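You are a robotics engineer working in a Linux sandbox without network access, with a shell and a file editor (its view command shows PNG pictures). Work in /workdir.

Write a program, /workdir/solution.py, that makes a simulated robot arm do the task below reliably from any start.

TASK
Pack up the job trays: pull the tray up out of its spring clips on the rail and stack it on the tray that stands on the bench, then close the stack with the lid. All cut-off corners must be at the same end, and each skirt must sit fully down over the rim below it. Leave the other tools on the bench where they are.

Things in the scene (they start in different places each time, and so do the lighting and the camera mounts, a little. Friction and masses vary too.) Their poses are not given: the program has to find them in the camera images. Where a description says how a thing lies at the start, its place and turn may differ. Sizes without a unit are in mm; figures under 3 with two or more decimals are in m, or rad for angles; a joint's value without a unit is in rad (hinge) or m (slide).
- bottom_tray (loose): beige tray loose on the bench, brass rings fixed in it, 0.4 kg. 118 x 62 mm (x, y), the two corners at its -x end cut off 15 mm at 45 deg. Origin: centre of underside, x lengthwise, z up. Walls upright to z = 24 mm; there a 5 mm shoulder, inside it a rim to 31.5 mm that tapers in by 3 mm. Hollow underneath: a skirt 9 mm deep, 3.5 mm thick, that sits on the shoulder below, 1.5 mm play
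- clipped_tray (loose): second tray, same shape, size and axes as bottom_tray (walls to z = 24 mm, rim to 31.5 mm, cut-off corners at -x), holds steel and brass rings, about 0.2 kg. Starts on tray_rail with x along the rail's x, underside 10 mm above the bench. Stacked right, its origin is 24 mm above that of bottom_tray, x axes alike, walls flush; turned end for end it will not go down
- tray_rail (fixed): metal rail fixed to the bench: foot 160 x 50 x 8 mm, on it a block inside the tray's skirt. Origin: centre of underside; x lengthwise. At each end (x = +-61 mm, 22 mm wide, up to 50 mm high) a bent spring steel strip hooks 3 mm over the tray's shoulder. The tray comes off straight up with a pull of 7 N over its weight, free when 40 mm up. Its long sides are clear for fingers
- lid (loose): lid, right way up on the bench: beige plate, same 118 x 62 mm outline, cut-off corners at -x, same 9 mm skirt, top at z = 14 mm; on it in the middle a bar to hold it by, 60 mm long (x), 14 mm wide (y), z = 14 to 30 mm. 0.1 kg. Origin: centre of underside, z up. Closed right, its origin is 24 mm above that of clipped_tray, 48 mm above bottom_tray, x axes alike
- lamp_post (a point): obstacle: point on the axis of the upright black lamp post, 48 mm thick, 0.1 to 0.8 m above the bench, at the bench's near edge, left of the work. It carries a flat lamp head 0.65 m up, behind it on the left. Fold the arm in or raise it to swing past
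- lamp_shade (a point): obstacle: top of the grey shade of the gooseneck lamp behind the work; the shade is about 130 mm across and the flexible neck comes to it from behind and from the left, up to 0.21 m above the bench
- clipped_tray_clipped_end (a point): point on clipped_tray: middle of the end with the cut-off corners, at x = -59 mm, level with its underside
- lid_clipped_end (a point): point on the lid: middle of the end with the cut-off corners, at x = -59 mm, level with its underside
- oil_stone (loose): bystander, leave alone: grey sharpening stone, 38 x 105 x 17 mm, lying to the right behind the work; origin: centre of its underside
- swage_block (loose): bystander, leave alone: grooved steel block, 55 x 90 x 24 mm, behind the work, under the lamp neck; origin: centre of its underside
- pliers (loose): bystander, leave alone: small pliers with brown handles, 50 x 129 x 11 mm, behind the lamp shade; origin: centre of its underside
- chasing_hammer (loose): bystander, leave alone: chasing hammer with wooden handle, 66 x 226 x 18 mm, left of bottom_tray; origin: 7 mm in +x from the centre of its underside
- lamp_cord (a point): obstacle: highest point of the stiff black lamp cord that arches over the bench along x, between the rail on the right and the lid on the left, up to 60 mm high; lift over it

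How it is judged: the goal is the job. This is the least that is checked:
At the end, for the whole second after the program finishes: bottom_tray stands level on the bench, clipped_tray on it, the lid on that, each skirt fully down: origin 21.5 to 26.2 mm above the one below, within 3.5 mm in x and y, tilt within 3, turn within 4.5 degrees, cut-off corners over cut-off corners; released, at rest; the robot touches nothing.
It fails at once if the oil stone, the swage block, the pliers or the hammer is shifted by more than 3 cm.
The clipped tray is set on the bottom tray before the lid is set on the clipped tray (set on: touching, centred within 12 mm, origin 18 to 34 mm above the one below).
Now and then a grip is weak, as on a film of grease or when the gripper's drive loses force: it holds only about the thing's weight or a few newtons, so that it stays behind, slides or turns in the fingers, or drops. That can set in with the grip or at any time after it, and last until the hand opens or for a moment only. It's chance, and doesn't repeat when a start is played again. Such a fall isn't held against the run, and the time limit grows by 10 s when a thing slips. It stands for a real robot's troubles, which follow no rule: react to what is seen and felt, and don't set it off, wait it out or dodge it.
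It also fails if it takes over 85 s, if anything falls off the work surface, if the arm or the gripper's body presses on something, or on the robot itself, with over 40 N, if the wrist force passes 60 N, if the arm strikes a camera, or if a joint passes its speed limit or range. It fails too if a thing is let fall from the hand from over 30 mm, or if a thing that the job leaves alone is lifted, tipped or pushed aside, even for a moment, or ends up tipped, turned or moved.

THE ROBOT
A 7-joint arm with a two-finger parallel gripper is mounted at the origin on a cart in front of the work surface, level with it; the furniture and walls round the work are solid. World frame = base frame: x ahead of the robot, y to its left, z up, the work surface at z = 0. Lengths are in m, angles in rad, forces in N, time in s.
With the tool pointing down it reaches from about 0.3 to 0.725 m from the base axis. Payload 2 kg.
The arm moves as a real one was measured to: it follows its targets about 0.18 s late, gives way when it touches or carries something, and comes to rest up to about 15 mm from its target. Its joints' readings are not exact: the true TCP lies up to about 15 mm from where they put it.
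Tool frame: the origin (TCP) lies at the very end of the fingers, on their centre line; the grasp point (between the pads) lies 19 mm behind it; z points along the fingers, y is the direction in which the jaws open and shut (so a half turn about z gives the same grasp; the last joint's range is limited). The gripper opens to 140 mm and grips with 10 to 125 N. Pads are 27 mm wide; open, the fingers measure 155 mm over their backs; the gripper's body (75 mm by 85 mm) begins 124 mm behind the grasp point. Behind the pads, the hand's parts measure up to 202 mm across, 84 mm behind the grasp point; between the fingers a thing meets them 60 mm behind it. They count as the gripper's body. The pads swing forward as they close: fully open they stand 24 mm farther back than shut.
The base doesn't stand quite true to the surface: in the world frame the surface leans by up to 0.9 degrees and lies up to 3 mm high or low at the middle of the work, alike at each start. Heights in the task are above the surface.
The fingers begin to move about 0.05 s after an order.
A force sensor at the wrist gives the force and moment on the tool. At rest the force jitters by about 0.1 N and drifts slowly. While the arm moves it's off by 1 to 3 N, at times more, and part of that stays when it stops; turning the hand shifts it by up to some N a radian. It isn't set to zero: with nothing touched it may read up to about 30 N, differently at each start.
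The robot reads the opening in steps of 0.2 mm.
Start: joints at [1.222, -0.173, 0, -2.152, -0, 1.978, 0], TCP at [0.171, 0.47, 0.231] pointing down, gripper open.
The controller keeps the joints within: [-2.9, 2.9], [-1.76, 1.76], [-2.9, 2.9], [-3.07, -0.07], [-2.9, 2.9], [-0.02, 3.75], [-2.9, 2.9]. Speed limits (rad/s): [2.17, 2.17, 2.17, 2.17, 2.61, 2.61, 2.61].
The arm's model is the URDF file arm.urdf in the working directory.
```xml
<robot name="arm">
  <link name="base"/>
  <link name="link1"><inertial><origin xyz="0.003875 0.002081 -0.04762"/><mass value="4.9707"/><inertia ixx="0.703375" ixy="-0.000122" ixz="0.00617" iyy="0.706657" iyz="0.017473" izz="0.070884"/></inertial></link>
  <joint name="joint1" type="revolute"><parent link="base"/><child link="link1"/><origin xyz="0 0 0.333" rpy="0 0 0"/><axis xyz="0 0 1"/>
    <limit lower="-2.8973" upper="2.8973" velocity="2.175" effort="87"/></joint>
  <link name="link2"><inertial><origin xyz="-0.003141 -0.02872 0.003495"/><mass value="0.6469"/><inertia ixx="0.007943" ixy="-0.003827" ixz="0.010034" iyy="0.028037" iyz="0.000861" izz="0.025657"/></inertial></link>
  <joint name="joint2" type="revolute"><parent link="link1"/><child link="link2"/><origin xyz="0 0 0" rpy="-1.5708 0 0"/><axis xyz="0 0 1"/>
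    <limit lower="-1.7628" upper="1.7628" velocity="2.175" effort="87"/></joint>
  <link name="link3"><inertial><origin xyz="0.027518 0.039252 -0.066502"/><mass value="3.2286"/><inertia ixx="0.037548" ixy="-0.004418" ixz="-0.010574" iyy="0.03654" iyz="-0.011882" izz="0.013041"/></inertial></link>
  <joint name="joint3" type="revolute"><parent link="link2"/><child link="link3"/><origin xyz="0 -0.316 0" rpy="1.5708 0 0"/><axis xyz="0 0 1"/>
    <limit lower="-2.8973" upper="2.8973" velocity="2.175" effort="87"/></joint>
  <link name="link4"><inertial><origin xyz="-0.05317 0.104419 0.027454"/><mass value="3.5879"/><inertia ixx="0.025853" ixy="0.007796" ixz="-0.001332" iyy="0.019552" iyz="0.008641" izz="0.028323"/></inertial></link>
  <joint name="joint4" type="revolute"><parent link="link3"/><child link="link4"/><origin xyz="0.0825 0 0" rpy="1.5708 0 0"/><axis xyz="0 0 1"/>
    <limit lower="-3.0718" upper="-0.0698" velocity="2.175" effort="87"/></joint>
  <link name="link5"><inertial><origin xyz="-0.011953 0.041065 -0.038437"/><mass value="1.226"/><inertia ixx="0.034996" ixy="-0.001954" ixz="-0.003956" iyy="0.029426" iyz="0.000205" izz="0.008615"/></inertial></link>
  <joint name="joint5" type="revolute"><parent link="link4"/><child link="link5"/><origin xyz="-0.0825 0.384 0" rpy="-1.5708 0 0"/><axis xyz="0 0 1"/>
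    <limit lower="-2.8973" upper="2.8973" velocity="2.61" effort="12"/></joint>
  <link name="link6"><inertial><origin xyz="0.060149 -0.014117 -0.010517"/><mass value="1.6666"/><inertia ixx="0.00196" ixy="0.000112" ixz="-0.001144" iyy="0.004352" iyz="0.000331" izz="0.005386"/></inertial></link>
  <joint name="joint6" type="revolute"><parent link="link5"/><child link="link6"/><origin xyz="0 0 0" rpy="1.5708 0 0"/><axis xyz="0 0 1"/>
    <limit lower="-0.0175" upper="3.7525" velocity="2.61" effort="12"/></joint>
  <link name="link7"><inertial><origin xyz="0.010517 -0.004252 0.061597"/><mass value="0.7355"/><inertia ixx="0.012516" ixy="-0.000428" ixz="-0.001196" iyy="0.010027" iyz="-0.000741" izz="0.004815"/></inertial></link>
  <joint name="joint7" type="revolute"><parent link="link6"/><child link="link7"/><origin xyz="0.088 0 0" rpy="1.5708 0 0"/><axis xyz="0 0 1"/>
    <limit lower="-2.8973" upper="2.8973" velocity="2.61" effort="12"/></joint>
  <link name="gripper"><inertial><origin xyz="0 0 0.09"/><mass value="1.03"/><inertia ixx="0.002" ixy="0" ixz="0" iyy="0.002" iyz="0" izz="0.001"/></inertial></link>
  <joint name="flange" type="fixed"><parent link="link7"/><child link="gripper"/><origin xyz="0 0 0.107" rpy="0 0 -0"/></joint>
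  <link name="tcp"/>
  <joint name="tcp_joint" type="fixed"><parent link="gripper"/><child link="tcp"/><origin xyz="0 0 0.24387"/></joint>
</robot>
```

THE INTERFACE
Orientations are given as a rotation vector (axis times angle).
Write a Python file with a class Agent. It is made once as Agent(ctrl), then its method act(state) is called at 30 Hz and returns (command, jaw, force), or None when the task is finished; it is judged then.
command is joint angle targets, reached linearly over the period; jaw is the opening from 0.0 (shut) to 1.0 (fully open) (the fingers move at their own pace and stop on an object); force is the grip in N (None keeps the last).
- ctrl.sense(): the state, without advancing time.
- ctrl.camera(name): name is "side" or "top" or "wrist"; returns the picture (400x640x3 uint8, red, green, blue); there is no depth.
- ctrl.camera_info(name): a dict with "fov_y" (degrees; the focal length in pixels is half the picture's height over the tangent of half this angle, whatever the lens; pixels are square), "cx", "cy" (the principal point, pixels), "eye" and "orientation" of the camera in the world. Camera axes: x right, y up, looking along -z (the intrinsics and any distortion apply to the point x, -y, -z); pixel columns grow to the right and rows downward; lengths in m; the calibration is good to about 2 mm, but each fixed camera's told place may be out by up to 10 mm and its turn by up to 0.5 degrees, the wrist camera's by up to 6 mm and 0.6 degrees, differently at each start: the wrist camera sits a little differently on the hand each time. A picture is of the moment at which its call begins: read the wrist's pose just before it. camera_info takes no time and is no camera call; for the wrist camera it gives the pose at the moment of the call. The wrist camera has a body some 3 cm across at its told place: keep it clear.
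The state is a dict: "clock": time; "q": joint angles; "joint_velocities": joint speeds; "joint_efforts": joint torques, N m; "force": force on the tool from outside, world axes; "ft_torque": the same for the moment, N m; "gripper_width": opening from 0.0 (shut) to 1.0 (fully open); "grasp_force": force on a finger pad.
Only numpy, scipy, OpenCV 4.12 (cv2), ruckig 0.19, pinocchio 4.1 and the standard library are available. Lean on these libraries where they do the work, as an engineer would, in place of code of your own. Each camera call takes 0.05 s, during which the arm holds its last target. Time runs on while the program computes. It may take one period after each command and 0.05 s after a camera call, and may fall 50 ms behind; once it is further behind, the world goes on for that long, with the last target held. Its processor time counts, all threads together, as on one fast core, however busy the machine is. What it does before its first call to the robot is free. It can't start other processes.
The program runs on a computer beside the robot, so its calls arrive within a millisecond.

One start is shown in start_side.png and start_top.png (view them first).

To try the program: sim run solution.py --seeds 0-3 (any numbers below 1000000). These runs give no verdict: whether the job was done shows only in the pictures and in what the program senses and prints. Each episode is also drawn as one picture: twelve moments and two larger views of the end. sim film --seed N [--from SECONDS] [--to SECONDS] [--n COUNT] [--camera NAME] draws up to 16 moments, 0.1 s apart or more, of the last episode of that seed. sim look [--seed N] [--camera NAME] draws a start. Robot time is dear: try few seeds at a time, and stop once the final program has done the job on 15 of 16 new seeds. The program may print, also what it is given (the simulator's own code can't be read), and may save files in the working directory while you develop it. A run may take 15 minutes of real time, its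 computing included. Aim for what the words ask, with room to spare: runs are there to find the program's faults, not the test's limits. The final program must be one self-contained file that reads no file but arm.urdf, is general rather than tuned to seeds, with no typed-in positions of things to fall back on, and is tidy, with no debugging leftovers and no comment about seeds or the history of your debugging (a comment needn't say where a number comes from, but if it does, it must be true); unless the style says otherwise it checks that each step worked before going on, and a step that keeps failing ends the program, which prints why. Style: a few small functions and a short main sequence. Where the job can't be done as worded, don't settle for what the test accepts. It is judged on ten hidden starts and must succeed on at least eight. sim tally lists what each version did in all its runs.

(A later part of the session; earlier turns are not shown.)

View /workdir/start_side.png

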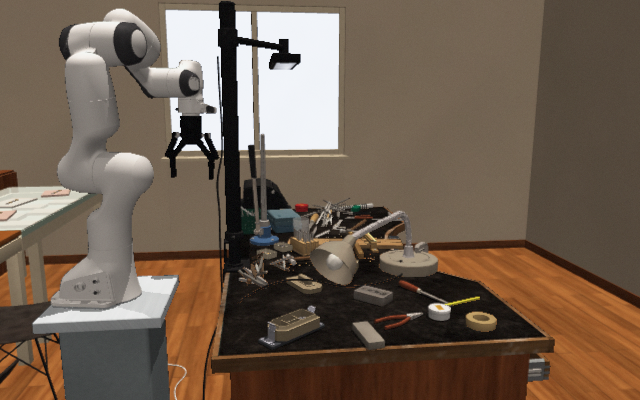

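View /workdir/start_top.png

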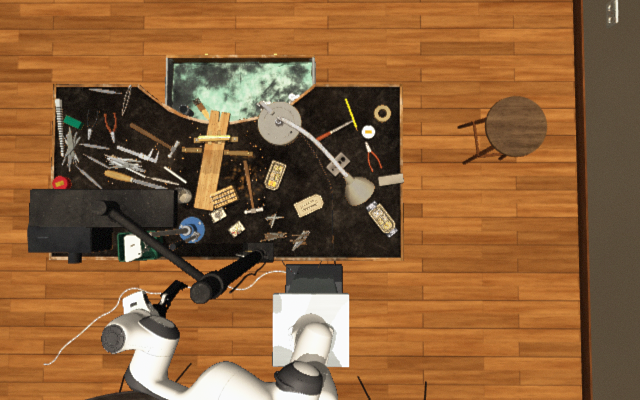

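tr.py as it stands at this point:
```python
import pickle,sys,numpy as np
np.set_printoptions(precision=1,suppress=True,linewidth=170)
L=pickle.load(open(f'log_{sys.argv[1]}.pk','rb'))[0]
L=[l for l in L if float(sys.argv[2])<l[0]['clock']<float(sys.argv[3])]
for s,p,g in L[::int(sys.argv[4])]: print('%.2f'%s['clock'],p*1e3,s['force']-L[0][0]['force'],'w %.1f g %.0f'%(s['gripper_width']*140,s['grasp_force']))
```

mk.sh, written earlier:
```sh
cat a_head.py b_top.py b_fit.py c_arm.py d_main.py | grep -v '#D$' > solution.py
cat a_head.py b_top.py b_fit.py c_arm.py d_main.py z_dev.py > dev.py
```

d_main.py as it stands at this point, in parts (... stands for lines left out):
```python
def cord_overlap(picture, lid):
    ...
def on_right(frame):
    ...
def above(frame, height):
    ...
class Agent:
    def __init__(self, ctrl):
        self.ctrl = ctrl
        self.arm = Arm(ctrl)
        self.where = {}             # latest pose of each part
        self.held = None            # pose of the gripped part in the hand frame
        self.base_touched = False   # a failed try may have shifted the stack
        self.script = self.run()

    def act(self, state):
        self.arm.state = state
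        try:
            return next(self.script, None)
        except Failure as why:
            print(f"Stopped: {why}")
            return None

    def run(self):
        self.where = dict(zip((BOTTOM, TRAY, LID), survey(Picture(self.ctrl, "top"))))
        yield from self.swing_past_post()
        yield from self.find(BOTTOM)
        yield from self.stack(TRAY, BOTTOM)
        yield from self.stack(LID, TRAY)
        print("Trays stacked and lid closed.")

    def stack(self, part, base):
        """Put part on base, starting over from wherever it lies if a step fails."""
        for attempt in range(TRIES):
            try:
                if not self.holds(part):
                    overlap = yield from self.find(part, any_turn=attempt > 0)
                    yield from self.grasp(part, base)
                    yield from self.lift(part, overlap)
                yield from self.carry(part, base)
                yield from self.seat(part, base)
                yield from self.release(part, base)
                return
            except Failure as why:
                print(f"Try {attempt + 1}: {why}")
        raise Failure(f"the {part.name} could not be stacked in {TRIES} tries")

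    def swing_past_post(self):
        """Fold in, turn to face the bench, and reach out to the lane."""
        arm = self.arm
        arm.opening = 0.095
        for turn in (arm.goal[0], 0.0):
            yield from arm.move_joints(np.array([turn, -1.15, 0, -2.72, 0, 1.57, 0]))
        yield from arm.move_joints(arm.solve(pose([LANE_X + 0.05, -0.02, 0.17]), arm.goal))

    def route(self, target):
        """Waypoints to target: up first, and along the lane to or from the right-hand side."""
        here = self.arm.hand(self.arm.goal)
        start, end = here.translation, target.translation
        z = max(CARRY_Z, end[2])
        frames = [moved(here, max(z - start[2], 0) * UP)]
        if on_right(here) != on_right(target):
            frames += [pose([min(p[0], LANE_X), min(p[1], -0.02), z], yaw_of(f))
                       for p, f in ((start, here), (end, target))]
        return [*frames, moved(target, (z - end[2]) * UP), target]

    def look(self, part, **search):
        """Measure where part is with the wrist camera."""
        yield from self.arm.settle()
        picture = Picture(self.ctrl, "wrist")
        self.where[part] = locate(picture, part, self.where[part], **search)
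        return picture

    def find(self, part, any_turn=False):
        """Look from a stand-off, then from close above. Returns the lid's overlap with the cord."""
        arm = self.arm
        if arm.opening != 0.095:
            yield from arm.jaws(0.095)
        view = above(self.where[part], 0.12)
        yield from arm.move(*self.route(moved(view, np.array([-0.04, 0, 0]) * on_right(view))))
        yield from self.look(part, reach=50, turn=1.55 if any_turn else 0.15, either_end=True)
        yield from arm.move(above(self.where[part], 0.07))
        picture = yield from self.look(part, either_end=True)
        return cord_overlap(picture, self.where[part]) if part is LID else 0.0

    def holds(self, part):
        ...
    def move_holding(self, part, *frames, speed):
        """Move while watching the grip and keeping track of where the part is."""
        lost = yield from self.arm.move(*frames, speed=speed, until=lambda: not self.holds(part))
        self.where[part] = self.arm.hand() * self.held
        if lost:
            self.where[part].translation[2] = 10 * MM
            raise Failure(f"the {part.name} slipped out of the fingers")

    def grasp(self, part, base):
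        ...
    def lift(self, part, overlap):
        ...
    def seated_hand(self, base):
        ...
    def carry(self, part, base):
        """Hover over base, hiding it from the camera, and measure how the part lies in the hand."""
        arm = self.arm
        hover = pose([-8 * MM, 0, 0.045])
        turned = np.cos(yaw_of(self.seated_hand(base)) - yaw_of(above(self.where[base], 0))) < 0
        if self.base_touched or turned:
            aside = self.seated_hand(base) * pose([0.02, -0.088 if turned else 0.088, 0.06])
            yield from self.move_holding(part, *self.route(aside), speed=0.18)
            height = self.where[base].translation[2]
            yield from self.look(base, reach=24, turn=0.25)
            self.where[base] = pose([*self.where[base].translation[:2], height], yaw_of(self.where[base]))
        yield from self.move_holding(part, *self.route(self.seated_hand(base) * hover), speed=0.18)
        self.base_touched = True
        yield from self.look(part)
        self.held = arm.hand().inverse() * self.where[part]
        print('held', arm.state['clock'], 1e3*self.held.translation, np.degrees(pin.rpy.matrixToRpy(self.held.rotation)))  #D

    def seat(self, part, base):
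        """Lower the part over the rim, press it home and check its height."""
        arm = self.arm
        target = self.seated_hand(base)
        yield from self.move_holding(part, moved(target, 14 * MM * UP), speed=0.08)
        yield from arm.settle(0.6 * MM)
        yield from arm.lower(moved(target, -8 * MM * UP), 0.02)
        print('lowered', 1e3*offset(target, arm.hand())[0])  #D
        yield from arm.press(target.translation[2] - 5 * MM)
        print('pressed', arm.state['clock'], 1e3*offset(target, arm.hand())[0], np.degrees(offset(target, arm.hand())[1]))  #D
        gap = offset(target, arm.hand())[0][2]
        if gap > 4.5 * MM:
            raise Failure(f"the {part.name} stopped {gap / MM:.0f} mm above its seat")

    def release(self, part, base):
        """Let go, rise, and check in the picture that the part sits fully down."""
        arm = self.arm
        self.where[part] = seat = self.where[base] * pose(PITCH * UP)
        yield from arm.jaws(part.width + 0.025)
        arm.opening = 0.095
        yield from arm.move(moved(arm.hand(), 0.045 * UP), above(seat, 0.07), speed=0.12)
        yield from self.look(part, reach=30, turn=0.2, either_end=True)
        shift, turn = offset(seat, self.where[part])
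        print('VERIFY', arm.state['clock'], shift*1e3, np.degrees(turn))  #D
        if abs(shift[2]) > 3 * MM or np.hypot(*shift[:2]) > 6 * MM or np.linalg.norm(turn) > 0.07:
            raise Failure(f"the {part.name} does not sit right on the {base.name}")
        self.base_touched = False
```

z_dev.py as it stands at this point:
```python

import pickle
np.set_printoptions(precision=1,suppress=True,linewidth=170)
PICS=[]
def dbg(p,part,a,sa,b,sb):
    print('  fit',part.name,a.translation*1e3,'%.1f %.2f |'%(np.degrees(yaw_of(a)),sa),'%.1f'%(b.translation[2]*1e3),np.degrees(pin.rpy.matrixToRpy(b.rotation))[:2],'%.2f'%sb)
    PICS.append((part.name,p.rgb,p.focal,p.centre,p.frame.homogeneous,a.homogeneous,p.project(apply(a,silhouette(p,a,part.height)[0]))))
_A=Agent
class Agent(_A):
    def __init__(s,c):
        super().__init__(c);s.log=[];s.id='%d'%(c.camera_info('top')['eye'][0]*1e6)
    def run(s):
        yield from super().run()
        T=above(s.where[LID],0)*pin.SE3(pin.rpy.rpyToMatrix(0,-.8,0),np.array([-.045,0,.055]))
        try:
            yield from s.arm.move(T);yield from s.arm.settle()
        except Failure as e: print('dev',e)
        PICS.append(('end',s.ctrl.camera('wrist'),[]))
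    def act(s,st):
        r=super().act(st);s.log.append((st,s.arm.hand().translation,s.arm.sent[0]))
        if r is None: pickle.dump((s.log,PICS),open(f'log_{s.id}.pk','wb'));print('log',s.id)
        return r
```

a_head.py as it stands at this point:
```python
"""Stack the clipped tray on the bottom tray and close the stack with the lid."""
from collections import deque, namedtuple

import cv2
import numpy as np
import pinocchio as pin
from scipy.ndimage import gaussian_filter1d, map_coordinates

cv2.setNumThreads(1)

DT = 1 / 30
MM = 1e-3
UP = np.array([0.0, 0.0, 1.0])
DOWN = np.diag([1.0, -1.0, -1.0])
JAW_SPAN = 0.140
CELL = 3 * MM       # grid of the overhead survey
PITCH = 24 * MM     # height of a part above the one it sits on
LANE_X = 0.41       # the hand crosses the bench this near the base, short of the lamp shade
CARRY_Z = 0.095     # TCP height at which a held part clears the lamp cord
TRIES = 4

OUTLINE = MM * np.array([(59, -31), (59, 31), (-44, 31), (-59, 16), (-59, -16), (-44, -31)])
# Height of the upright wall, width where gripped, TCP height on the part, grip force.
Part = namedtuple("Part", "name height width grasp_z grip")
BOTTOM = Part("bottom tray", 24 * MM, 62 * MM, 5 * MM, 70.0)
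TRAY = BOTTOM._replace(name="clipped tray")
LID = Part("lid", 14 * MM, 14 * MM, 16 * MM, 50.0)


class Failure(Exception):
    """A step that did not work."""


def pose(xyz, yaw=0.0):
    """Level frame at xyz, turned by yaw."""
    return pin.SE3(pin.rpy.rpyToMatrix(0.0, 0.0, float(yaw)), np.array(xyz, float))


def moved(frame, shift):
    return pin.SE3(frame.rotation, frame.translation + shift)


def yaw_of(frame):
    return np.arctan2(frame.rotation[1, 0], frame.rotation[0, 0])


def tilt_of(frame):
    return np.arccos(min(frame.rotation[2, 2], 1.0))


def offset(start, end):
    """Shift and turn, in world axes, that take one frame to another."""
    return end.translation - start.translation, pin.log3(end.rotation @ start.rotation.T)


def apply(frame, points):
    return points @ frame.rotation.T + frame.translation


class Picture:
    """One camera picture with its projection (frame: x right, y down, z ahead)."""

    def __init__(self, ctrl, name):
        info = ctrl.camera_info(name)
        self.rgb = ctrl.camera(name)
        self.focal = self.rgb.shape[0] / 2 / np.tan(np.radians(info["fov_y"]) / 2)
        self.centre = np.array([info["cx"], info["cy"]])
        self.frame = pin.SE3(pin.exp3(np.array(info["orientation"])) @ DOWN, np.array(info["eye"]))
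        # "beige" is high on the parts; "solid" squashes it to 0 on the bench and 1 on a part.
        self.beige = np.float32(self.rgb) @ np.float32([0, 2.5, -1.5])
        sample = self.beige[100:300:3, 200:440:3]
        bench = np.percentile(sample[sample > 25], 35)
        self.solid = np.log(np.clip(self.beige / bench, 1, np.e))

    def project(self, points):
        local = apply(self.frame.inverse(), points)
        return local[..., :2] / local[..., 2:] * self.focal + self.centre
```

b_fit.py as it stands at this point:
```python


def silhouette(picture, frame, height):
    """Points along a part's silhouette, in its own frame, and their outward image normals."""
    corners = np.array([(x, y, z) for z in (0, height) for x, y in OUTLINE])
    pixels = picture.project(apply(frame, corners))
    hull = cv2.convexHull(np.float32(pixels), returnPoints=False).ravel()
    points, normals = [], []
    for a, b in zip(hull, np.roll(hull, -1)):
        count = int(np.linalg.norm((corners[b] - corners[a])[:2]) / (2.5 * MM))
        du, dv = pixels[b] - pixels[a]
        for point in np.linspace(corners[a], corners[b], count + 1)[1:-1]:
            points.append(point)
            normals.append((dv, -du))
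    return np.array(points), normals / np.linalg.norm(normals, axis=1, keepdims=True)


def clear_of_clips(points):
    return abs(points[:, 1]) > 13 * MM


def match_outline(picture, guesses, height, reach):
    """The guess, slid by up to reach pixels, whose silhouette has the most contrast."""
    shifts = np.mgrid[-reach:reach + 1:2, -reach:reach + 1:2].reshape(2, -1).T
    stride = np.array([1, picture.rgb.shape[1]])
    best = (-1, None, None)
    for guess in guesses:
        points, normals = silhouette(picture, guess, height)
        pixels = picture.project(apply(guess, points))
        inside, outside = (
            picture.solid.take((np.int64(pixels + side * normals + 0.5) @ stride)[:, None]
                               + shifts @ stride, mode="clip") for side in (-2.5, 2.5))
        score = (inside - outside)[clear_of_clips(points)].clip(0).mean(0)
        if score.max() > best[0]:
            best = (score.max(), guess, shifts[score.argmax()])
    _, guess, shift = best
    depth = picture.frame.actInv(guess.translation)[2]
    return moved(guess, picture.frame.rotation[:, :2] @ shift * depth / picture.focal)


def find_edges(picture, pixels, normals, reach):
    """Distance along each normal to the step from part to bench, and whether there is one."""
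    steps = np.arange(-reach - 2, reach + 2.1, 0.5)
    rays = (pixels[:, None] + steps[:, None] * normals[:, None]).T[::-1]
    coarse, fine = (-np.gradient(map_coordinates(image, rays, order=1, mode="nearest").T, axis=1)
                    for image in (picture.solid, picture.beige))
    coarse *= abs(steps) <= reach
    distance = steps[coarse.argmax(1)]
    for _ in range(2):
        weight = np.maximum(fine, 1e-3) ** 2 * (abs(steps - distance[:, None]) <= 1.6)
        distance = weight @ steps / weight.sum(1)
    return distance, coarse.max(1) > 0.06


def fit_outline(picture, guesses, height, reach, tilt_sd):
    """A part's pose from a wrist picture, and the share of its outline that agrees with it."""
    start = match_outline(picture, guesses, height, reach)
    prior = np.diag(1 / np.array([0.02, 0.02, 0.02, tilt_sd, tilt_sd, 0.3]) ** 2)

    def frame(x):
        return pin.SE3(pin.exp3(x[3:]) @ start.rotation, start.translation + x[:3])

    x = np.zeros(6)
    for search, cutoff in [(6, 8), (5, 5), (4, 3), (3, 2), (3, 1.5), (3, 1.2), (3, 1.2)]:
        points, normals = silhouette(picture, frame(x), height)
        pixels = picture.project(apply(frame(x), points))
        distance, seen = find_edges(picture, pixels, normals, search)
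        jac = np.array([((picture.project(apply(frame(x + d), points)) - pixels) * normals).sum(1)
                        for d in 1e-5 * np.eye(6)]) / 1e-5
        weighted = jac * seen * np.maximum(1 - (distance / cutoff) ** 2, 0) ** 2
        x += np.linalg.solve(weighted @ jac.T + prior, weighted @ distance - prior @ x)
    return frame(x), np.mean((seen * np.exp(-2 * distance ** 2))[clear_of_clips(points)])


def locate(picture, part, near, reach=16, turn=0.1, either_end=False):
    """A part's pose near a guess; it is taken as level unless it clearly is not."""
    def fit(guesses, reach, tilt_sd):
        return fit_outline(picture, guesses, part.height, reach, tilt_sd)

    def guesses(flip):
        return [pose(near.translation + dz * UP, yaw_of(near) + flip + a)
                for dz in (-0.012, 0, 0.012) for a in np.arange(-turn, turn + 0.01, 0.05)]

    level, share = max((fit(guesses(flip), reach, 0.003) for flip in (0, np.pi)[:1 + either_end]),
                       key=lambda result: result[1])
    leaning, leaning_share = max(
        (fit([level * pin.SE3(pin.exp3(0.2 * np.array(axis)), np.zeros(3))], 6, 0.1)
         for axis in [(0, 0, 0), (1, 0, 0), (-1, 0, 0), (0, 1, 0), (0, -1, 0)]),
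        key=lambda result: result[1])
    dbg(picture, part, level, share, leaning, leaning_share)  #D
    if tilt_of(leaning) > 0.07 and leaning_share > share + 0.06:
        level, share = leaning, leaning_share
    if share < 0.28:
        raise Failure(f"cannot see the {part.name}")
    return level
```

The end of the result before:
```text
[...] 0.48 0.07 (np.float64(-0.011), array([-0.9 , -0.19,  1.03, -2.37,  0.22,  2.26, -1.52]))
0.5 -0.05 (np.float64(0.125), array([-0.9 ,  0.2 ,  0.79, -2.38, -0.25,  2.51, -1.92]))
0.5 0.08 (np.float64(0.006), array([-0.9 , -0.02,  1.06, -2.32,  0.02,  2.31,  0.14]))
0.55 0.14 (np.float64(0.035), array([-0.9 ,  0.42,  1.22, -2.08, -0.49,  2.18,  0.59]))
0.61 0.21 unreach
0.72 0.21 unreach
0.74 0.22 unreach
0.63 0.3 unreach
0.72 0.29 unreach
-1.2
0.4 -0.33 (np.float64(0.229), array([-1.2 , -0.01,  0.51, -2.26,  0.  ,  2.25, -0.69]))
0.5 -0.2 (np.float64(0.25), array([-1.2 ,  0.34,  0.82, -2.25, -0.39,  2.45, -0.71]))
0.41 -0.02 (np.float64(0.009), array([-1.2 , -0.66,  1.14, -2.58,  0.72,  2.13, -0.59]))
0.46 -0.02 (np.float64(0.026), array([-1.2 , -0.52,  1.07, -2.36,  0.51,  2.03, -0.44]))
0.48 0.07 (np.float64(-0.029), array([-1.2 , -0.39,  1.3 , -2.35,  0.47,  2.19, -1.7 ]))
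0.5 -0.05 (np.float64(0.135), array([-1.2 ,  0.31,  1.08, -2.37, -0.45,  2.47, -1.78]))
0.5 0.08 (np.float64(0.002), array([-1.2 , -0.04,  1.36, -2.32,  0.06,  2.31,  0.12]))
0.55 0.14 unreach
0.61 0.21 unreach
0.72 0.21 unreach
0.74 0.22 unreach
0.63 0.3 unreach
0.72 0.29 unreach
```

```bash
cd /workdir; cat > ed.py <<'E'
def sub(f,*ps):
    s=open(f).read()
    for a,b in ps:
        assert a in s,a
        s=s.replace(a,b)
    open(f,'w').write(s)
E
python3 - <<'E'
from ed import sub
sub('d_main.py',('''        return [*frames, moved(target, (z''','''        last = frames[-1].translation
        if max(last[1], end[1]) > 0.1 and min(last[0], end[0]) < POST_DETOUR[0] - 0.03:
            frames.append(pose([*POST_DETOUR, z], (yaw_of(frames[-1]) + yaw_of(target)) / 2))
        return [*frames, moved(target, (z'''))
s=open('d_main.py').read()
a=s.index('    def route');b=s.index('    def look')
s=s[:a]+'''    def route(self, target):
        """Waypoints to target: up first, then round the lamp shade and the lamp post."""
        here = self.arm.hand(self.arm.goal)
        z = max(CARRY_Z, target.translation[2])
        right, left = sorted((here, target), key=lambda frame: frame.translation[1])
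        via = [right]
        if on_right(right) and not on_right(left):
            via.append(pose([min(right.translation[0], LANE_X), right.translation[1], z], yaw_of(right)))
            via.append(pose([LANE_X, -0.02, z], yaw_of(left)))
        if left.translation[1] > 0.1 and via[-1].translation[0] < DETOUR[0] - 0.03 < left.translation[0]:
            via.append(pose([*DETOUR, z], (yaw_of(via[-1]) + yaw_of(left)) / 2))
        via = via[1:] if right is here else via[:0:-1]
        return [moved(here, max(z - here.translation[2], 0) * UP), *via,
                moved(target, (z - target.translation[2]) * UP), target]

'''+s[b:]
open('d_main.py','w').write(s)
sub('a_head.py',('CARRY_Z =','DETOUR = 0.6, 0.07  # reaching out to here before going left keeps the forearm off the post\nCARRY_Z ='))
sub('z_dev.py',('0,-.8,0),np.array([-.045,0,.055])','0,-.45,0),np.array([-.0,0,.05])'))
E
sh mk.sh; sim run dev.py --seeds 7,12,14,3
```

```text
seed 7: ran (52.8 s, 0.67 s of it while the program computed)
  peaks (forces smoothed over 0.04 s; joint_speed as a share of its limit): {'wrist_N': 10.82, 'joint_speed': 0.71}
  printed:
      fit bottom tray [671.6  74.6   7.5] -24.2 0.92 | 6.8 [-0. -2.] 0.94
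      fit bottom tray [670.2  75.1   7.4] -24.1 0.93 | 6.3 [ 0.4 -2.3] 0.95
      fit clipped tray [ 446.1 -264.2   13.3] 37.9 0.81 | 6.7 [ 6.1 -2.6] 0.80
      fit clipped tray [ 445.4 -265.3   12.2] 38.1 0.88 | 12.3 [-1.   0.2] 0.89
    touch False [ 0.1 -0.7  0.5]
    grip 16.65 0.058447 [-0.2  0.2  1. ]
      fit clipped tray [663.6  77.3  75.4] -24.0 0.72 | 75.0 [-0.9 -0.8] 0.74
    held 22.4833 [ 1.2 -0.7 -6.7] [ 0.  -0.1  0.2]
    lowered [0.4 0.2 0.2]
    pressed 26.7667 [ 0.7  0.3 -0.2] [ 0.  -0.  -0.1]
      fit clipped tray [671.4  74.2  31.8] -24.4 0.89 | 31.1 [ 1.1 -1.4] 0.91
    VERIFY 28.3333 [ 1.2 -0.9  0.5] [ 0.  -0.  -0.3]
      fit lid [491.9   6.    3.6] 102.5 0.95 | 3.9 [-1.5  0.6] 0.97
      fit lid [491.2   6.8   3. ] 102.6 0.94 | 3.1 [-0.   0.1] 0.94
    touch True [ 0.5 -0.2 -3.6]
    grip 36.0833 0.011183 [ 0.8 -0.  -1.3]
      fit lid [664.5  76.2 102.4] -24.1 0.56 | 102.8 [4.3 0.9] 0.57
    held 42.1833 [  1.1  -0.7 -14.6] [0.  0.  0.4]
    lowered [ 0.4 -0.1 -3.9]
    pressed 46.9333 [ 0.9 -0.6 -4.1] [ 0.1 -0.2 -0. ]
      fit lid [673.3  73.5  54.4] -24.5 0.86 | 54.0 [ 0.2 -0.7] 0.85
    VERIFY 49.3333 [ 2.  -0.7 -1.5] [-0.   0.  -0.1]
    Trays stacked and lid closed.
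    log 467325
seed 12: ran (51.33 s, 0.66 s of it while the program computed)
  peaks (forces smoothed over 0.04 s; joint_speed as a share of its limit): {'wrist_N': 10.89, 'joint_speed': 0.67}
  printed:
      fit bottom tray [674.1 182.5  10.5] 0.9 0.91 | 10.1 [-1.3 -1.4] 0.93
      fit bottom tray [672.6 182.9  10.2] 1.1 0.90 | 9.5 [-0.9 -1.5] 0.93
      fit clipped tray [ 427.1 -312.7   17. ] 16.8 0.74 | 13.6 [-12.9  -3.6] 0.81
      fit clipped tray [ 423.  -314.4   14.7] 17.3 0.84 | 15.2 [-0.9  0.7] 0.84
    touch False [ 0.2 -0.5  0.5]
    grip 16.9083 0.058025 [0.1 0.4 0.9]
      fit clipped tray [666.6 182.5  77. ] 0.8 0.66 | 76.6 [-0.9 -1. ] 0.70
    held 23.2417 [ 1.6 -0.1 -7.5] [-0.  -0.1 -0.1]
    lowered [ 0.3 -0.1 -0.6]
    pressed 27.325 [ 0.9 -0.  -0.9] [ 0.1 -0.1 -0.1]
      fit clipped tray [673.5 181.6  34.7] 0.3 0.88 | 34.6 [-0.6 -0.4] 0.88
    VERIFY 28.8917 [ 0.9 -1.3  0.6] [ 0.   0.  -0.8]
      fit lid [535.7  11.1   7. ] 96.8 0.95 | 7.9 [-1.7  1.6] 0.97
      fit lid [534.3  11.6   5.9] 96.7 0.91 | 6.6 [-1.5  1.5] 0.94
    touch True [ 0.7 -0.1 -5.7]
    grip 36.375 0.011183 [ 1.1 -0.1 -3.3]
      fit lid [667.5 180.5 106.7] 0.2 0.50 | 107.4 [5.9 1.3] 0.52
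    held 41.875 [  2.   -0.3 -13.1] [ 0.1 -0.   0. ]
    lowered [-0.1  1.  -1.6]
    pressed 46.325 [-0.4  1.  -3.4] [0.1 0.  0. ]
      fit lid [674.7 181.3  57.5] 0.2 0.90 | 56.5 [-0.3 -1.8] 0.93
    VERIFY 47.8583 [ 1.2 -0.3 -1.2] [ 0.  -0.  -0.1]
    Trays stacked and lid closed.
    log 448050
seed 14: ran (49.74 s, 0.68 s of it while the program computed)
  peaks (forces smoothed over 0.04 s; joint_speed as a share of its limit): {'wrist_N': 9.57, 'joint_speed': 0.66}
  printed:
      fit bottom tray [675.6  83.4   5.9] 19.4 0.89 | 5.5 [-1.  -2.1] 0.92
      fit bottom tray [673.9  83.5   5.8] 19.4 0.93 | 5.3 [-0.7 -1.6] 0.96
      fit clipped tray [ 497.5 -306.1   12.1] 37.4 0.74 | 12.1 [-7.2  1.6] 0.75
      fit clipped tray [ 496.3 -306.8   12.4] 37.3 0.87 | 13.1 [-0.8  1.3] 0.89
    touch False [ 0.1 -0.6  0.5]
    grip 16.7667 0.058236 [ 0.3 -0.4  1.1]
      fit clipped tray [667.3  83.1  72.9] 19.5 0.68 | 72.6 [-1.4 -0.6] 0.70
    held 23.1333 [ 1.8  1.9 -7.4] [-0.1 -0.   0.1]
    lowered [ 0.2  0.3 -0.2]
    pressed 27.45 [ 0.7  0.3 -0.3] [ 0.1 -0.1  0. ]
      fit clipped tray [674.7  82.   31.1] 19.2 0.87 | 31.0 [-1.7 -0.5] 0.90
    VERIFY 29.0167 [ 0.9 -1.5  1.3] [-0.   0.  -0.2]
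      fit lid [537.9  47.3   3.5] 87.9 0.94 | 3.9 [-1.8  1. ] 0.96
      fit lid [536.3  48.1   2.3] 88.0 0.93 | 2.5 [-1.6  0.5] 0.95
    touch True [ 0.5  0.  -2. ]
    grip 35.3917 0.011183 [ 1.  -0.2  0.4]
      fit lid [668.1  81.3 101. ] 19.2 0.59 | 100.9 [-0.1 -0.2] 0.59
    held 40.3583 [  1.7   1.6 -15.7] [ 0. -0. -0.]
    lowered [ 0.5  0.2 -2.1]
    pressed 44.775 [ 0.6  0.4 -2.8] [ 0.1  0.  -0. ]
      fit lid [676.2  81.4  53.9] 18.9 0.86 | 53.1 [-1.2 -2.1] 0.91
    VERIFY 46.275 [ 1.5 -0.6 -1.3] [ 0.  -0.  -0.3]
    Trays stacked and lid closed.
    log 444847
seed 3: ran (59.82 s, 1.28 s of it while the program computed)
  peaks (forces smoothed over 0.04 s; joint_speed as a share of its limit): {'wrist_N': 11.77, 'joint_speed': 0.66}
  printed:
      fit bottom tray [604.9  59.2   7.6] 12.7 0.93 | 7.0 [-0.3 -1.7] 0.94
      fit bottom tray [604.3  60.    7.3] 12.6 0.91 | 6.8 [-0.4 -1.3] 0.93
      fit clipped tray [ 397.7 -333.8   13.3] 16.2 0.83 | 13.0 [-1.2 -0.9] 0.84
      fit clipped tray [ 396.9 -334.3   13.1] 16.4 0.85 | 13.1 [ 0.5 -0.2] 0.86
    touch False [ 0.3 -0.4  0.5]
    grip 16.0417 0.058236 [ 0.4 -0.4  1.2]
    Try 1: the clipped tray slipped out of the fingers
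      fit clipped tray [ 397.5 -332.4   13.2] 16.5 0.83 | 13.0 [-1.  -0.8] 0.85
      fit clipped tray [ 397.  -332.9   13.3] 16.6 0.86 | 13.3 [0.3 0. ] 0.86
    touch False [ 0.1 -0.5  0.5]
    grip 24.9833 0.058236 [ 0.1 -0.8  1.1]
      fit clipped tray [597.3  59.5  74.6] 12.7 0.70 | 74.3 [-0.6 -0.6] 0.72
    held 30.6167 [ 0.7  0.7 -7.3] [-0.1 -0.   0.1]
    lowered [ 0.4  0.2 -0.5]
    pressed 34.9 [ 0.7  0.2 -0.6] [ 0. -0. -0.]
      fit clipped tray [605.2  58.7  32.2] 12.1 0.87 | 31.9 [-1.1 -0.6] 0.89
    VERIFY 37.3333 [ 0.9 -1.3  1. ] [-0.   0.  -0.5]
      fit lid [495.2   5.5   5.1] 111.7 0.93 | 5.3 [-2.9  0.5] 0.96
      fit lid [494.7   6.    4.4] 111.7 0.92 | 5.0 [-2.   1.4] 0.94
    touch True [ 0.4  0.  -4.9]
    grip 44.3333 0.011183 [ 0.8  0.2 -2.8]
      fit lid [598.1  57.5 103.9] 12.0 0.54 | 104.4 [3.2 1.5] 0.56
    held 49.9 [  0.9   0.3 -13.4] [ 0.   0.  -0.1]
    lowered [-0.3  0.1 -1.4]
    pressed 54.15 [-0.4  0.3 -2.8] [ 0.1  0.  -0. ]
      fit lid [606.4  58.   55.2] 11.9 0.90 | 54.4 [-0.4 -1.5] 0.93
    VERIFY 56.35 [ 1.2 -0.7 -1. ] [ 0.  -0.  -0.2]
    Trays stacked and lid closed.
    log 471455
seed 3 drawn, picture: /workdir/pics/film_7_3.png
seed 7 drawn, picture: /workdir/pics/film_7_7.png
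seed 12 drawn, picture: /workdir/pics/film_7_12.png
seed 14 drawn, picture: /workdir/pics/film_7_14.png
4 run
```

```bash
cd /workdir; cat > ends.py <<'E'
import pickle,sys,cv2,numpy as np
c=[cv2.resize(pickle.load(open(f'log_{f}.pk','rb'))[1][-1][1][90:290,240:400,::-1],None,fx=3,fy=3,interpolation=cv2.INTER_CUBIC) for f in sys.argv[1:]]
cv2.imwrite('m.png',np.hstack(c))
E
python3 ends.py 467325 448050 444847 471455; python3 tr.py 471455 15.5 25 6
```

View /workdir/m.png

```text
15.51 [ 397.2 -334.7   18.7] [0. 0. 0.] w 94.9 g 0
15.71 [ 397.2 -334.7   18.7] [-0.  -0.1  0.1] w 94.9 g 0
15.91 [ 398.  -334.9   19.8] [-2.2  0.1 -0.8] w 58.2 g 73
16.11 [ 397.3 -334.7   19.3] [-0.4  0.   0.5] w 58.2 g 73
16.31 [ 397.3 -334.7   19.3] [-0.1 -0.  -0.9] w 61.2 g 15
16.51 [ 397.3 -334.7   19.8] [-0.3 -0.3 -1.3] w 61.2 g 15
16.71 [ 397.1 -334.7   26. ] [-0.1 -0.4 -0.9] w 61.2 g 12
16.91 [ 400.3 -334.9   41.7] [0.6 0.3 2.2] w 37.6 g 0
17.11 [ 401.3 -334.7   50.9] [0.1 0.8 0.2] w 30.6 g 0
17.31 [ 401.1 -334.7   50.6] [0.1 0.4 0.6] w 80.6 g 0
17.51 [ 401.1 -334.7   50.6] [0.1 0.4 0.4] w 94.9 g 0
17.71 [ 401.2 -334.6   50.9] [0.2 0.5 0.2] w 94.9 g 0
17.91 [ 402.2 -334.6   61.6] [-0.7  0.3 -1.5] w 94.9 g 0
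18.11 [ 402.5 -335.4   99.3] [ 0.  -0.5 -0.3] w 94.9 g 0
18.31 [ 386.2 -334.2  130.8] [0.9 0.9 2.8] w 94.9 g 0
18.51 [ 360.6 -334.6  128.9] [-0.8 -0.2  0.3] w 94.9 g 0
18.71 [ 359.9 -335.1  128.4] [-0.3  0.5  0.1] w 94.9 g 0
18.91 [ 359.9 -335.1  128.4] [-0.   0.6  0.2] w 94.9 g 0
19.11 [ 360.  -335.1  128.5] [-0.2  0.5  0.1] w 94.9 g 0
19.31 [ 360.3 -335.2  128.9] [-0.1  0.3  0.2] w 94.9 g 0
19.51 [ 360.5 -335.3  129. ] [-0.2  0.1  0.3] w 94.9 g 0
20.27 [ 360.6 -335.3  129.3] [-0.4  0.3  0.4] w 94.9 g 0
20.47 [ 364.2 -334.1  128.8] [-0.8  0.1  1.1] w 94.9 g 0
20.67 [ 378.2 -332.5  111.6] [-0.8 -0.4  0.8] w 94.9 g 0
20.87 [ 395.1 -332.6   87.7] [ 0.9  0.5 -0.5] w 94.9 g 0
21.07 [ 398.7 -333.3   83.4] [ 0.2 -0.1  0.5] w 94.9 g 0
21.27 [ 398.8 -333.3   83.7] [-0.3  0.2  0.2] w 94.9 g 0
21.47 [ 398.8 -333.3   83.7] [-0.3  0.3  0.4] w 94.9 g 0
21.67 [ 398.8 -333.3   83.7] [-0.2  0.2  0.5] w 94.9 g 0
21.87 [ 398.8 -333.3   83.6] [-0.2  0.   0.5] w 94.9 g 0
22.12 [ 398.5 -333.1   83.3] [-0.1  0.1  0.4] w 94.9 g 0
22.32 [ 396.5 -331.6   81.3] [-0.3  0.5  0.9] w 94.9 g 0
22.52 [ 395.5 -330.5   68.4] [-0.1  0.1  0.8] w 94.9 g 0
22.72 [ 396.6 -332.5   54.4] [0.1 0.1 0. ] w 94.9 g 0
22.92 [ 396.5 -332.9   53.2] [0.1 0.4 0.5] w 94.9 g 0
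23.12 [ 396.5 -332.9   53.2] [0.3 0.6 0.2] w 94.9 g 0
23.32 [ 396.3 -332.7   52.7] [0.4 0.3 0.7] w 94.9 g 0
23.52 [ 397.1 -332.4   47.9] [-0.1  0.2  0.6] w 94.9 g 0
23.72 [ 397.  -332.6   38.1] [-0.2  0.5  0.3] w 94.9 g 0
23.92 [ 396.8 -333.    28.8] [-0.2  0.5  0.5] w 94.9 g 0
24.12 [ 397.4 -333.    22.6] [-0.1  0.4 -0. ] w 94.9 g 0
24.32 [ 397.4 -333.3   19.3] [-0.3  0.4  0.3] w 94.9 g 0
24.52 [ 397.2 -333.4   18.7] [-0.2  0.5  0.4] w 94.9 g 0
24.72 [ 397.2 -333.4   18.7] [-0.2  0.4  0.1] w 85.0 g 0
24.92 [ 397.1 -333.7   19.4] [-1.6  0.4  4.9] w 58.2 g 74
```

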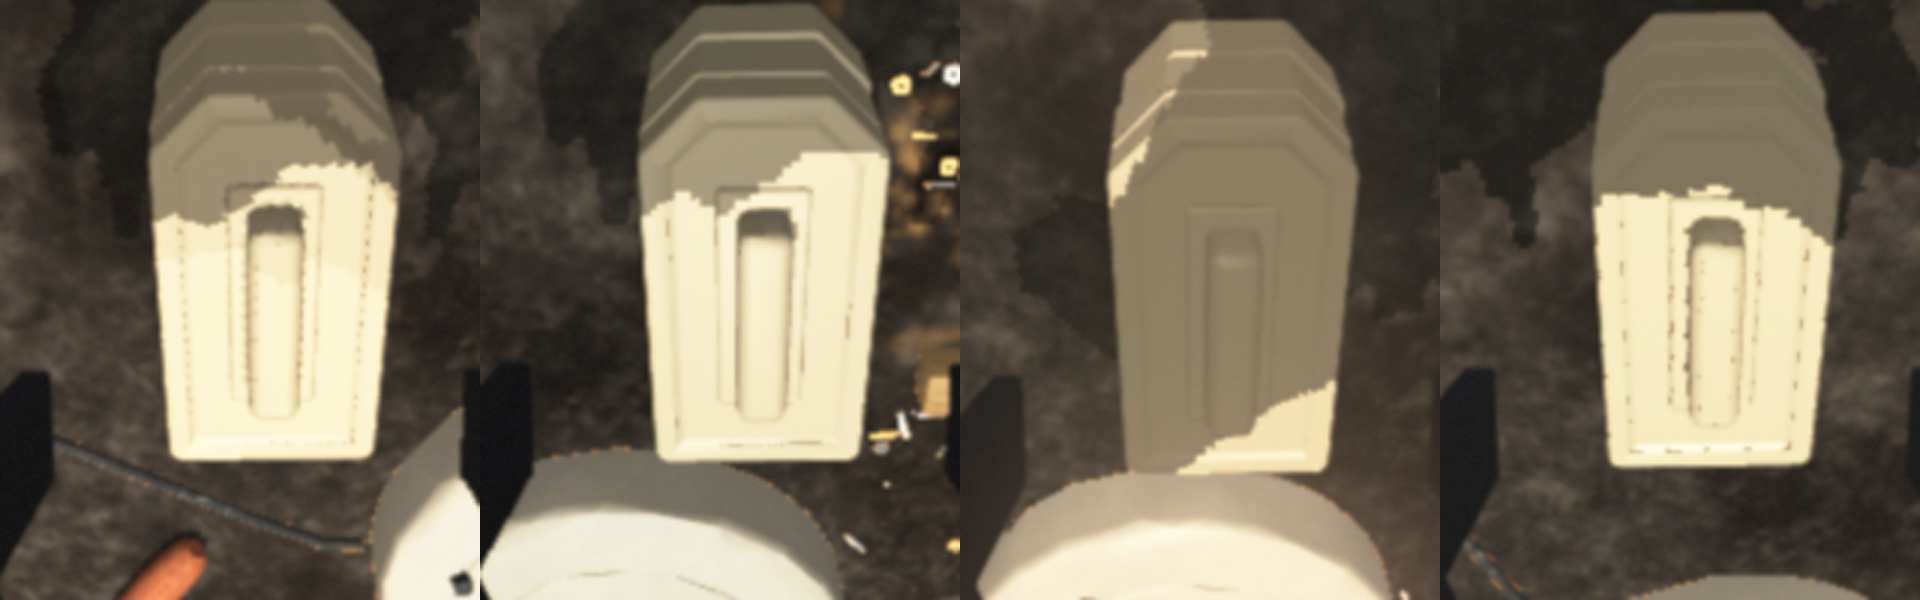

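```bash
cd /workdir; python3 - <<'E'
from ed import sub
sub('a_head.py',('62 * MM, 5 * MM','62 * MM, 2 * MM'),('Part("lid", 14 * MM','Part("lid", 12 * MM'),('# Height of the upright wall,','# Height at which the outline is seen,'))
sub('b_fit.py',('def match_outline(picture, guesses, height, reach):','def match_outline(picture, guesses, height, reach, others):'),
('''has the most contrast."""''','''has the most contrast.
    Places taken by the other parts are passed over."""'''),
('best = (-1, None, None)','best_score, best = -1, None'),
('''        if score.max() > best[0]:
            best = (score.max(), guess, shifts[score.argmax()])
    _, guess, shift = best
    depth = picture.frame.actInv(guess.translation)[2]
    return moved(guess, picture.frame.rotation[:, :2] @ shift * depth / picture.focal)
''','''        depth = picture.frame.actInv(guess.translation)[2]
        slides = shifts @ picture.frame.rotation[:, :2].T * depth / picture.focal
        for other in others:
            score[np.linalg.norm(slides - offset(guess, other)[0], axis=1) < 14 * MM] = 0
        if score.max() > best_score:
            best_score, best = score.max(), moved(guess, slides[score.argmax()])
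    return best
'''),
('''def fit_outline(picture, guesses, height, reach, tilt_sd):
    """A part's pose from a wrist picture, and the share of its outline that agrees with it."""
    start = match_outline(picture, guesses, height, reach)
''','''def fit_outline(picture, start, height, tilt_sd):
    """Refine a pose on the picture's edges. Also returns the share of the outline that agrees."""
'''))
s=open('b_fit.py').read()
s=s[:s.index('def locate')]+'''def locate(picture, part, near, others, reach=16, turn=0.1, rises=(-0.012, 0, 0.012),
           flips=(0, np.pi), least_share=0.5):
    """A part's pose near a guess; it is taken as level unless it clearly is not."""
    def fit_level(flip):
        guesses = [pose(near.translation + rise * UP, yaw_of(near) + flip + angle)
                   for rise in rises for angle in np.linspace(-turn, turn, 2 * int(turn / 0.07) + 3)]
        start = match_outline(picture, guesses, part.height, reach, others)
        return fit_outline(picture, start, part.height, 0.003)

    def fit_leaning(lean):
        start = level * pin.SE3(pin.rpy.rpyToMatrix(*lean, 0), np.zeros(3))
        return fit_outline(picture, match_outline(picture, [start], part.height, 6, ()), part.height, 0.1)

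    level, share = max(map(fit_level, flips), key=lambda fit: fit[1])
    leaning, leaning_share = max(map(fit_leaning, [(0, 0), (0.2, 0), (-0.2, 0), (0, 0.2), (0, -0.2)]),
                                 key=lambda fit: fit[1])
    dbg(picture, part, level, share, leaning, leaning_share)  #D
    found = leaning if tilt_of(leaning) > 0.07 and leaning_share > share + 0.06 else level
    mistaken = any(np.linalg.norm(offset(found, other)[0]) < 10 * MM for other in others)
    if mistaken or max(share, leaning_share) < least_share:
        raise Failure(f"cannot see the {part.name}")
    return found
'''
open('b_fit.py','w').write(s)
sub('d_main.py',
('''                    overlap = yield from self.find(part, any_turn=attempt > 0)
''','''                    picture = yield from self.find(part, lost=attempt > 0)
                    if self.sits_on(part, base):
                        break
                    overlap = cord_overlap(picture, self.where[part]) if part is LID else 0.0
'''),
('''                return
            except Failure as why:
                print(f"Try {attempt + 1}: {why}")
        raise Failure(f"the {part.name} could not be stacked in {TRIES} tries")
''','''                break
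            except Failure as why:
                print(f"Try {attempt + 1}: {why}")
        else:
            raise Failure(f"the {part.name} could not be stacked in {TRIES} tries")
        on_base = self.where[base].inverse() * self.where[part]
        print(f"The {part.name} sits at {(on_base.translation / MM).round(1)} mm on the {base.name}, "
              f"turned {np.degrees(yaw_of(on_base)):.1f} deg.")

    def sits_on(self, part, base):
        """Whether part was last seen fully down on base, the right way round."""
        shift, turn = offset(self.where[base] * pose(PITCH * UP), self.where[part])
        return abs(shift[2]) < 2.8 * MM and np.hypot(*shift[:2]) < 6 * MM and np.linalg.norm(turn) < 0.07
'''),
('''        for attempt in range(TRIES):''','''        self.base_touched = False
        for attempt in range(TRIES):'''),
('''        self.where[part] = locate(picture, part, self.where[part], **search)''','''        others = [frame for other, frame in self.where.items() if other is not part]
        self.where[part] = locate(picture, part, self.where[part], others, **search)'''),
('''any_turn=False):
        """Look from a stand-off, then from close above. Returns the lid's overlap with the cord."""''','''lost=False):
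        """Look for part from a stand-off, then from close above. Returns the last picture."""'''),
('above(self.where[part], 0.12)','above(self.where[part], 0.17 if lost else 0.12)'),
('''        yield from self.look(part, reach=50, turn=1.55 if any_turn else 0.15, either_end=True)
''','''        if lost:
            yield from self.look(part, reach=70, turn=1.55, rises=(0, 0.02, 0.045), least_share=0.3)
        else:
            yield from self.look(part, reach=50, turn=0.4, least_share=0.3)
'''),
('''        picture = yield from self.look(part, either_end=True)
        return cord_overlap(picture, self.where[part]) if part is LID else 0.0
''','''        return (yield from self.look(part, least_share=0.35 if lost else 0.5))
'''),
('''            self.where[part].translation[2] = 10 * MM
''','''            bench = self.where[BOTTOM].translation[2]
            self.where[part] = at_height(self.where[part], bench)
'''),
('''            yield from self.look(base, reach=24, turn=0.25)
            self.where[base] = pose([*self.where[base].translation[:2], height], yaw_of(self.where[base]))
''','''            yield from self.look(base, reach=24, turn=0.25, rises=[0], flips=[0], least_share=0.25)
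            self.where[base] = at_height(self.where[base], height)
'''),
('''        yield from self.look(part)
''','''        yield from self.look(part, flips=[0], least_share=0.25)
'''),
('gap > 4.5 * MM','gap > 5 * MM'),
(', turn=0.2, either_end=True)',', turn=0.2)'),
('''        shift, turn = offset(seat, self.where[part])
        print('VERIFY', arm.state['clock'], shift*1e3, np.degrees(turn))  #D
        if abs(shift[2]) > 3 * MM or np.hypot(*shift[:2]) > 6 * MM or np.linalg.norm(turn) > 0.07:
''','''        if not self.sits_on(part, base):
'''),
('''{base.name}")
        self.base_touched = False
''','''{base.name}")
'''),
('''                print(f"Try {attempt + 1}: {why}")
''','''                print(f"Try {attempt + 1}: {why}")
                self.base_touched |= np.hypot(*offset(self.arm.hand(), self.where[base])[0][:2]) < 0.2
'''),
('''        self.base_touched = True
''',''))
sub('a_head.py',('def yaw_of(','''def at_height(frame, z):
    return pose([*frame.translation[:2], z], yaw_of(frame))


def yaw_of('''))
s=open('z_dev.py').read()
open('z_dev.py','w').write(s[:s.index('    def run(s)')]+s[s.index('    def act(s'):])
E
cat > z_fault.py <<'E'
_B=Agent
class Agent(_B):
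    n=0;bad=False
    def mode(s): return {'467325':'traymid','448050':'lidhover','444847':'offset','444426':'trayhover'}[s.id]
    def seat(s,part,base):
        if s.mode()=='offset' and not s.bad:
            s.bad=True;s.where[base]=moved(s.where[base],np.array([.004,.009,0]))
        yield from super().seat(part,base)
    def act(s,st):
        r=super().act(st);p=s.arm.hand().translation;m=s.mode()
        near=s.where and np.hypot(*(p-s.where[BOTTOM].translation)[:2])<.02
        go={'traymid':s.holds(TRAY) and p[1]>-.1,'lidhover':s.holds(LID) and near,'trayhover':s.holds(TRAY) and near}.get(m)
        if r and (0<s.n<4 or (s.n==0 and go)):
            if s.n==0:s.w=st['gripper_width']+.055
            s.n+=1;return r[0],s.w,r[2]
        return r
E
sh mk.sh; cat dev.py z_fault.py > fault.py; sim run fault.py --seeds 7,12,14
```

```text
seed 7: ran (39.07 s, 2.32 s of it while the program computed)
  peaks (forces smoothed over 0.04 s; joint_speed as a share of its limit): {'wrist_N': 60.39, 'joint_speed': 0.71}
  printed:
      fit bottom tray [671.7  74.6   7.5] -24.2 0.91 | 6.8 [ 0.  -2.1] 0.93
      fit bottom tray [670.2  75.1   7.4] -24.1 0.93 | 6.3 [ 0.3 -2.3] 0.95
      fit clipped tray [ 446.1 -264.2   13.2] 37.9 0.81 | 6.7 [ 6.1 -2.9] 0.80
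      fit clipped tray [ 445.4 -265.3   12.1] 38.1 0.88 | 12.4 [-1.   0.2] 0.89
    touch False [ 0.2 -0.6  0.5]
    grip 16.7917 0.058658 [-0.1  0.2  0.9]
    Try 1: the clipped tray slipped out of the fingers
      fit clipped tray [413.  -54.9  16. ] -19.2 0.72 | 10.4 [ 7.6 -6.3] 0.87
      fit clipped tray [409.2 -54.4   9.7] -18.2 0.60 | 9.2 [ 7.2 -4.9] 0.84
    touch True [-0.1  0.2 19.1]
    grip 29.1917 0.0 [-1.   4.4 28.9]
    Try 2: the jaws did not close on the clipped tray
      fit clipped tray [407.  -66.7   4.2] -3.8 0.84 | 2.7 [ 1.4 -2.3] 0.85
      fit clipped tray [404.8 -63.5   2.5] -3.7 0.77 | 2.3 [-0.4 -0.6] 0.78
    touch False [ 0.3 -0.4  0.4]
    grip 37.5667 0.060557 [ 0.5 -3.5  1.8]
    Try 3: the hand met an obstacle
    Try 4: the hand met an obstacle
    Stopped: the clipped tray could not be stacked in 4 tries
    log 467325
seed 12: stopped at 85.00 s: out of time (85.0 s, 3.42 s of it while the program computed)
  peaks (forces smoothed over 0.04 s; joint_speed as a share of its limit): {'wrist_N': 11.31, 'joint_speed': 0.67}
  printed:
      fit bottom tray [674.1 182.5  10.5] 0.9 0.91 | 10.1 [-1.4 -1.4] 0.93
      fit bottom tray [672.6 182.9  10.2] 1.1 0.90 | 9.5 [-0.8 -1.6] 0.94
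      fit clipped tray [ 427.1 -312.7   17.1] 16.8 0.74 | 13.6 [-12.9  -3.6] 0.81
      fit clipped tray [ 423.  -314.4   14.7] 17.3 0.84 | 14.9 [-1.   0.1] 0.84
    touch False [ 0.2 -0.5  0.5]
    grip 17.0833 0.058447 [0.1 0.5 0.9]
      fit clipped tray [666.5 182.6  77. ] 0.9 0.64 | 76.5 [-1.  -1.1] 0.69
    held 23.45 [ 1.6 -0.1 -4.7] [-0.  -0.1 -0.1]
    lowered [ 0.3 -0.1 -0.7]
    pressed 27.5 [ 0.9  0.  -1. ] [ 0.1 -0.1 -0. ]
      fit clipped tray [673.7 181.7  34.8] 0.4 0.86 | 33.9 [ 0.4 -1.4] 0.88
    The clipped tray sits at [ 1.1 -1.3 24.6] mm on the bottom tray, turned -0.7 deg.
      fit lid [535.7  11.1   9. ] 96.8 0.95 | 9.9 [-1.6  1.6] 0.97
      fit lid [534.4  11.6   7.9] 96.7 0.91 | 8.8 [-1.8  1.7] 0.94
    touch True [ 0.1 -0.1 -7.8]
    grip 36.7833 0.011183 [ 0.5 -0.1 -5.4]
    Try 1: the lid slipped out of the fingers
      fit lid [665.7 179.7  69.3] -2.3 0.59 | 65.5 [-1.7 -8.2] 0.83
      fit lid [664.8 180.7  65.8] -2.3 0.62 | 63.5 [-6.5 -6.6] 0.92
    touch True [-0.2 -0.  -6.5]
    grip 50.3417 0.011183 [ 0.5  0.9 -3.3]
      fit clipped tray [680.2 178.3  27.9] -0.1 0.34 | 31.3 [23.4 -4.5] 0.79
      fit lid [670.3 183.4 106.3] -0.6 0.56 | 106.3 [ 1.1 -0. ] 0.57
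    held 55.4917 [ -0.8   0.8 -13.5] [-0.   0.1  0. ]
    lowered [0.6 0.1 3.2]
    pressed 59.8083 [0.3 0.4 2.2] [ 0.   0.  -0.1]
      fit lid [679.1 180.8  61.8] -1.0 0.79 | 61.5 [2.  3.2] 0.70
    Try 2: the lid does not sit right on the clipped tray
      fit lid [680.7 178.2  64.9] -1.1 0.70 | 72.9 [  6.4 -10.2] 0.66
      fit lid [679.2 180.4  61.7] -1.1 0.78 | 67.3 [-5.8 -7.1] 0.68
    touch True [ 0.   0.1 -7.7]
    grip 70.0417 0.011183 [ 0.8 -0.1 -5.3]
      fit clipped tray [680.1 179.3  28.7] -1.6 0.51 | 32.7 [23.9 -4.2] 0.78
      fit lid [670.2 182.1 108.1] -0.4 0.48 | 109.1 [4.6 3. ] 0.54
    held 75.125 [ -1.   -0.1 -11.9] [-0.   0.2 -0.2]
    lowered [ 0.7 -0.2  1. ]
    pressed 79.6417 [ 0.6 -0.2  0.1] [-0.1 -0.1 -0.1]
      fit lid [679.7 180.8  61.9] -0.4 0.77 | 67.8 [-6.3 -6.5] 0.65
    Try 3: the lid does not sit right on the clipped tray
      fit lid [681.2 178.2  64.6] -0.4 0.73 | 67.1 [-18.8   0.5] 0.82
seed 14: ran (52.13 s, 0.8 s of it while the program computed)
  peaks (forces smoothed over 0.04 s; joint_speed as a share of its limit): {'wrist_N': 8.98, 'joint_speed': 0.57}
  printed:
      fit bottom tray [675.7  83.4   6. ] 19.4 0.88 | 5.6 [-1.1 -2.6] 0.93
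      fit bottom tray [673.9  83.5   5.8] 19.4 0.93 | 5.3 [-0.6 -1.6] 0.96
      fit clipped tray [ 497.5 -306.    12.1] 37.4 0.73 | 11.8 [-7.   1.8] 0.73
      fit clipped tray [ 496.4 -306.8   12.4] 37.3 0.87 | 12.7 [-0.3  0.6] 0.89
    touch False [ 0.2 -0.5  0.6]
    grip 17.4167 0.058658 [ 0.4 -0.3  1.2]
      fit clipped tray [667.2  83.1  73.1] 19.5 0.65 | 73.0 [-1.6  0. ] 0.69
    held 23.8167 [ 1.7  1.9 -4.4] [-0.1 -0.   0.2]
    lowered [0.2 0.3 7.1]
    pressed 27.8667 [0.4 0.2 6.8] [0.1 0.  0. ]
    Try 1: the clipped tray stopped 7 mm above its seat
      fit bottom tray [681.4  76.8 -13.5] 18.9 0.82 | -18.7 [ 1.4 13.1] 0.56
      fit clipped tray [673.8  74.9  74.1] 19.0 0.62 | 74.1 [-1.6 -0.1] 0.66
    held 32.1833 [ 1.9  1.8 -4.7] [-0.2  0.   0.2]
    lowered [-0.  -0.4  6.5]
    pressed 35.8333 [ 0.2 -0.1  6.1] [-0. -0.  0.]
    Try 2: the clipped tray stopped 6 mm above its seat
      fit bottom tray [679.4  79.1  -8.3] 18.9 0.78 | 3.6 [-9.8 -2.8] 0.69
      fit clipped tray [671.4  77.1  74.7] 18.9 0.66 | 74.5 [-1.3 -0.1] 0.69
    held 39.35 [ 1.7  1.8 -4.4] [-0.3  0.1  0.1]
    lowered [-0.2 -0.4  7. ]
    pressed 43.2333 [-0.1 -0.1  6.9] [-0.  0.  0.]
    Try 3: the clipped tray stopped 7 mm above its seat
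      fit bottom tray [679.6  78.8  -9.1] 18.9 0.80 | -16.0 [ 4.4 14.2] 0.55
      fit clipped tray [671.9  76.7  74.2] 19.0 0.66 | 74.1 [-1.1 -0.2] 0.69
    held 47.0833 [ 1.7  1.7 -4.4] [-0.5  0.1  0.1]
    lowered [-0.  -0.4  6.7]
    pressed 50.8333 [ 0.3 -0.5  6.6] [-0.1 -0.   0. ]
    Try 4: the clipped tray stopped 7 mm above its seat
    Stopped: the clipped tray could not be stacked in 4 tries
    log 444847
seed 7 drawn, picture: /workdir/pics/film_10_7.png
seed 12 drawn, picture: /workdir/pics/film_10_12.png
seed 14 drawn, picture: /workdir/pics/film_10_14.png
3 run
```

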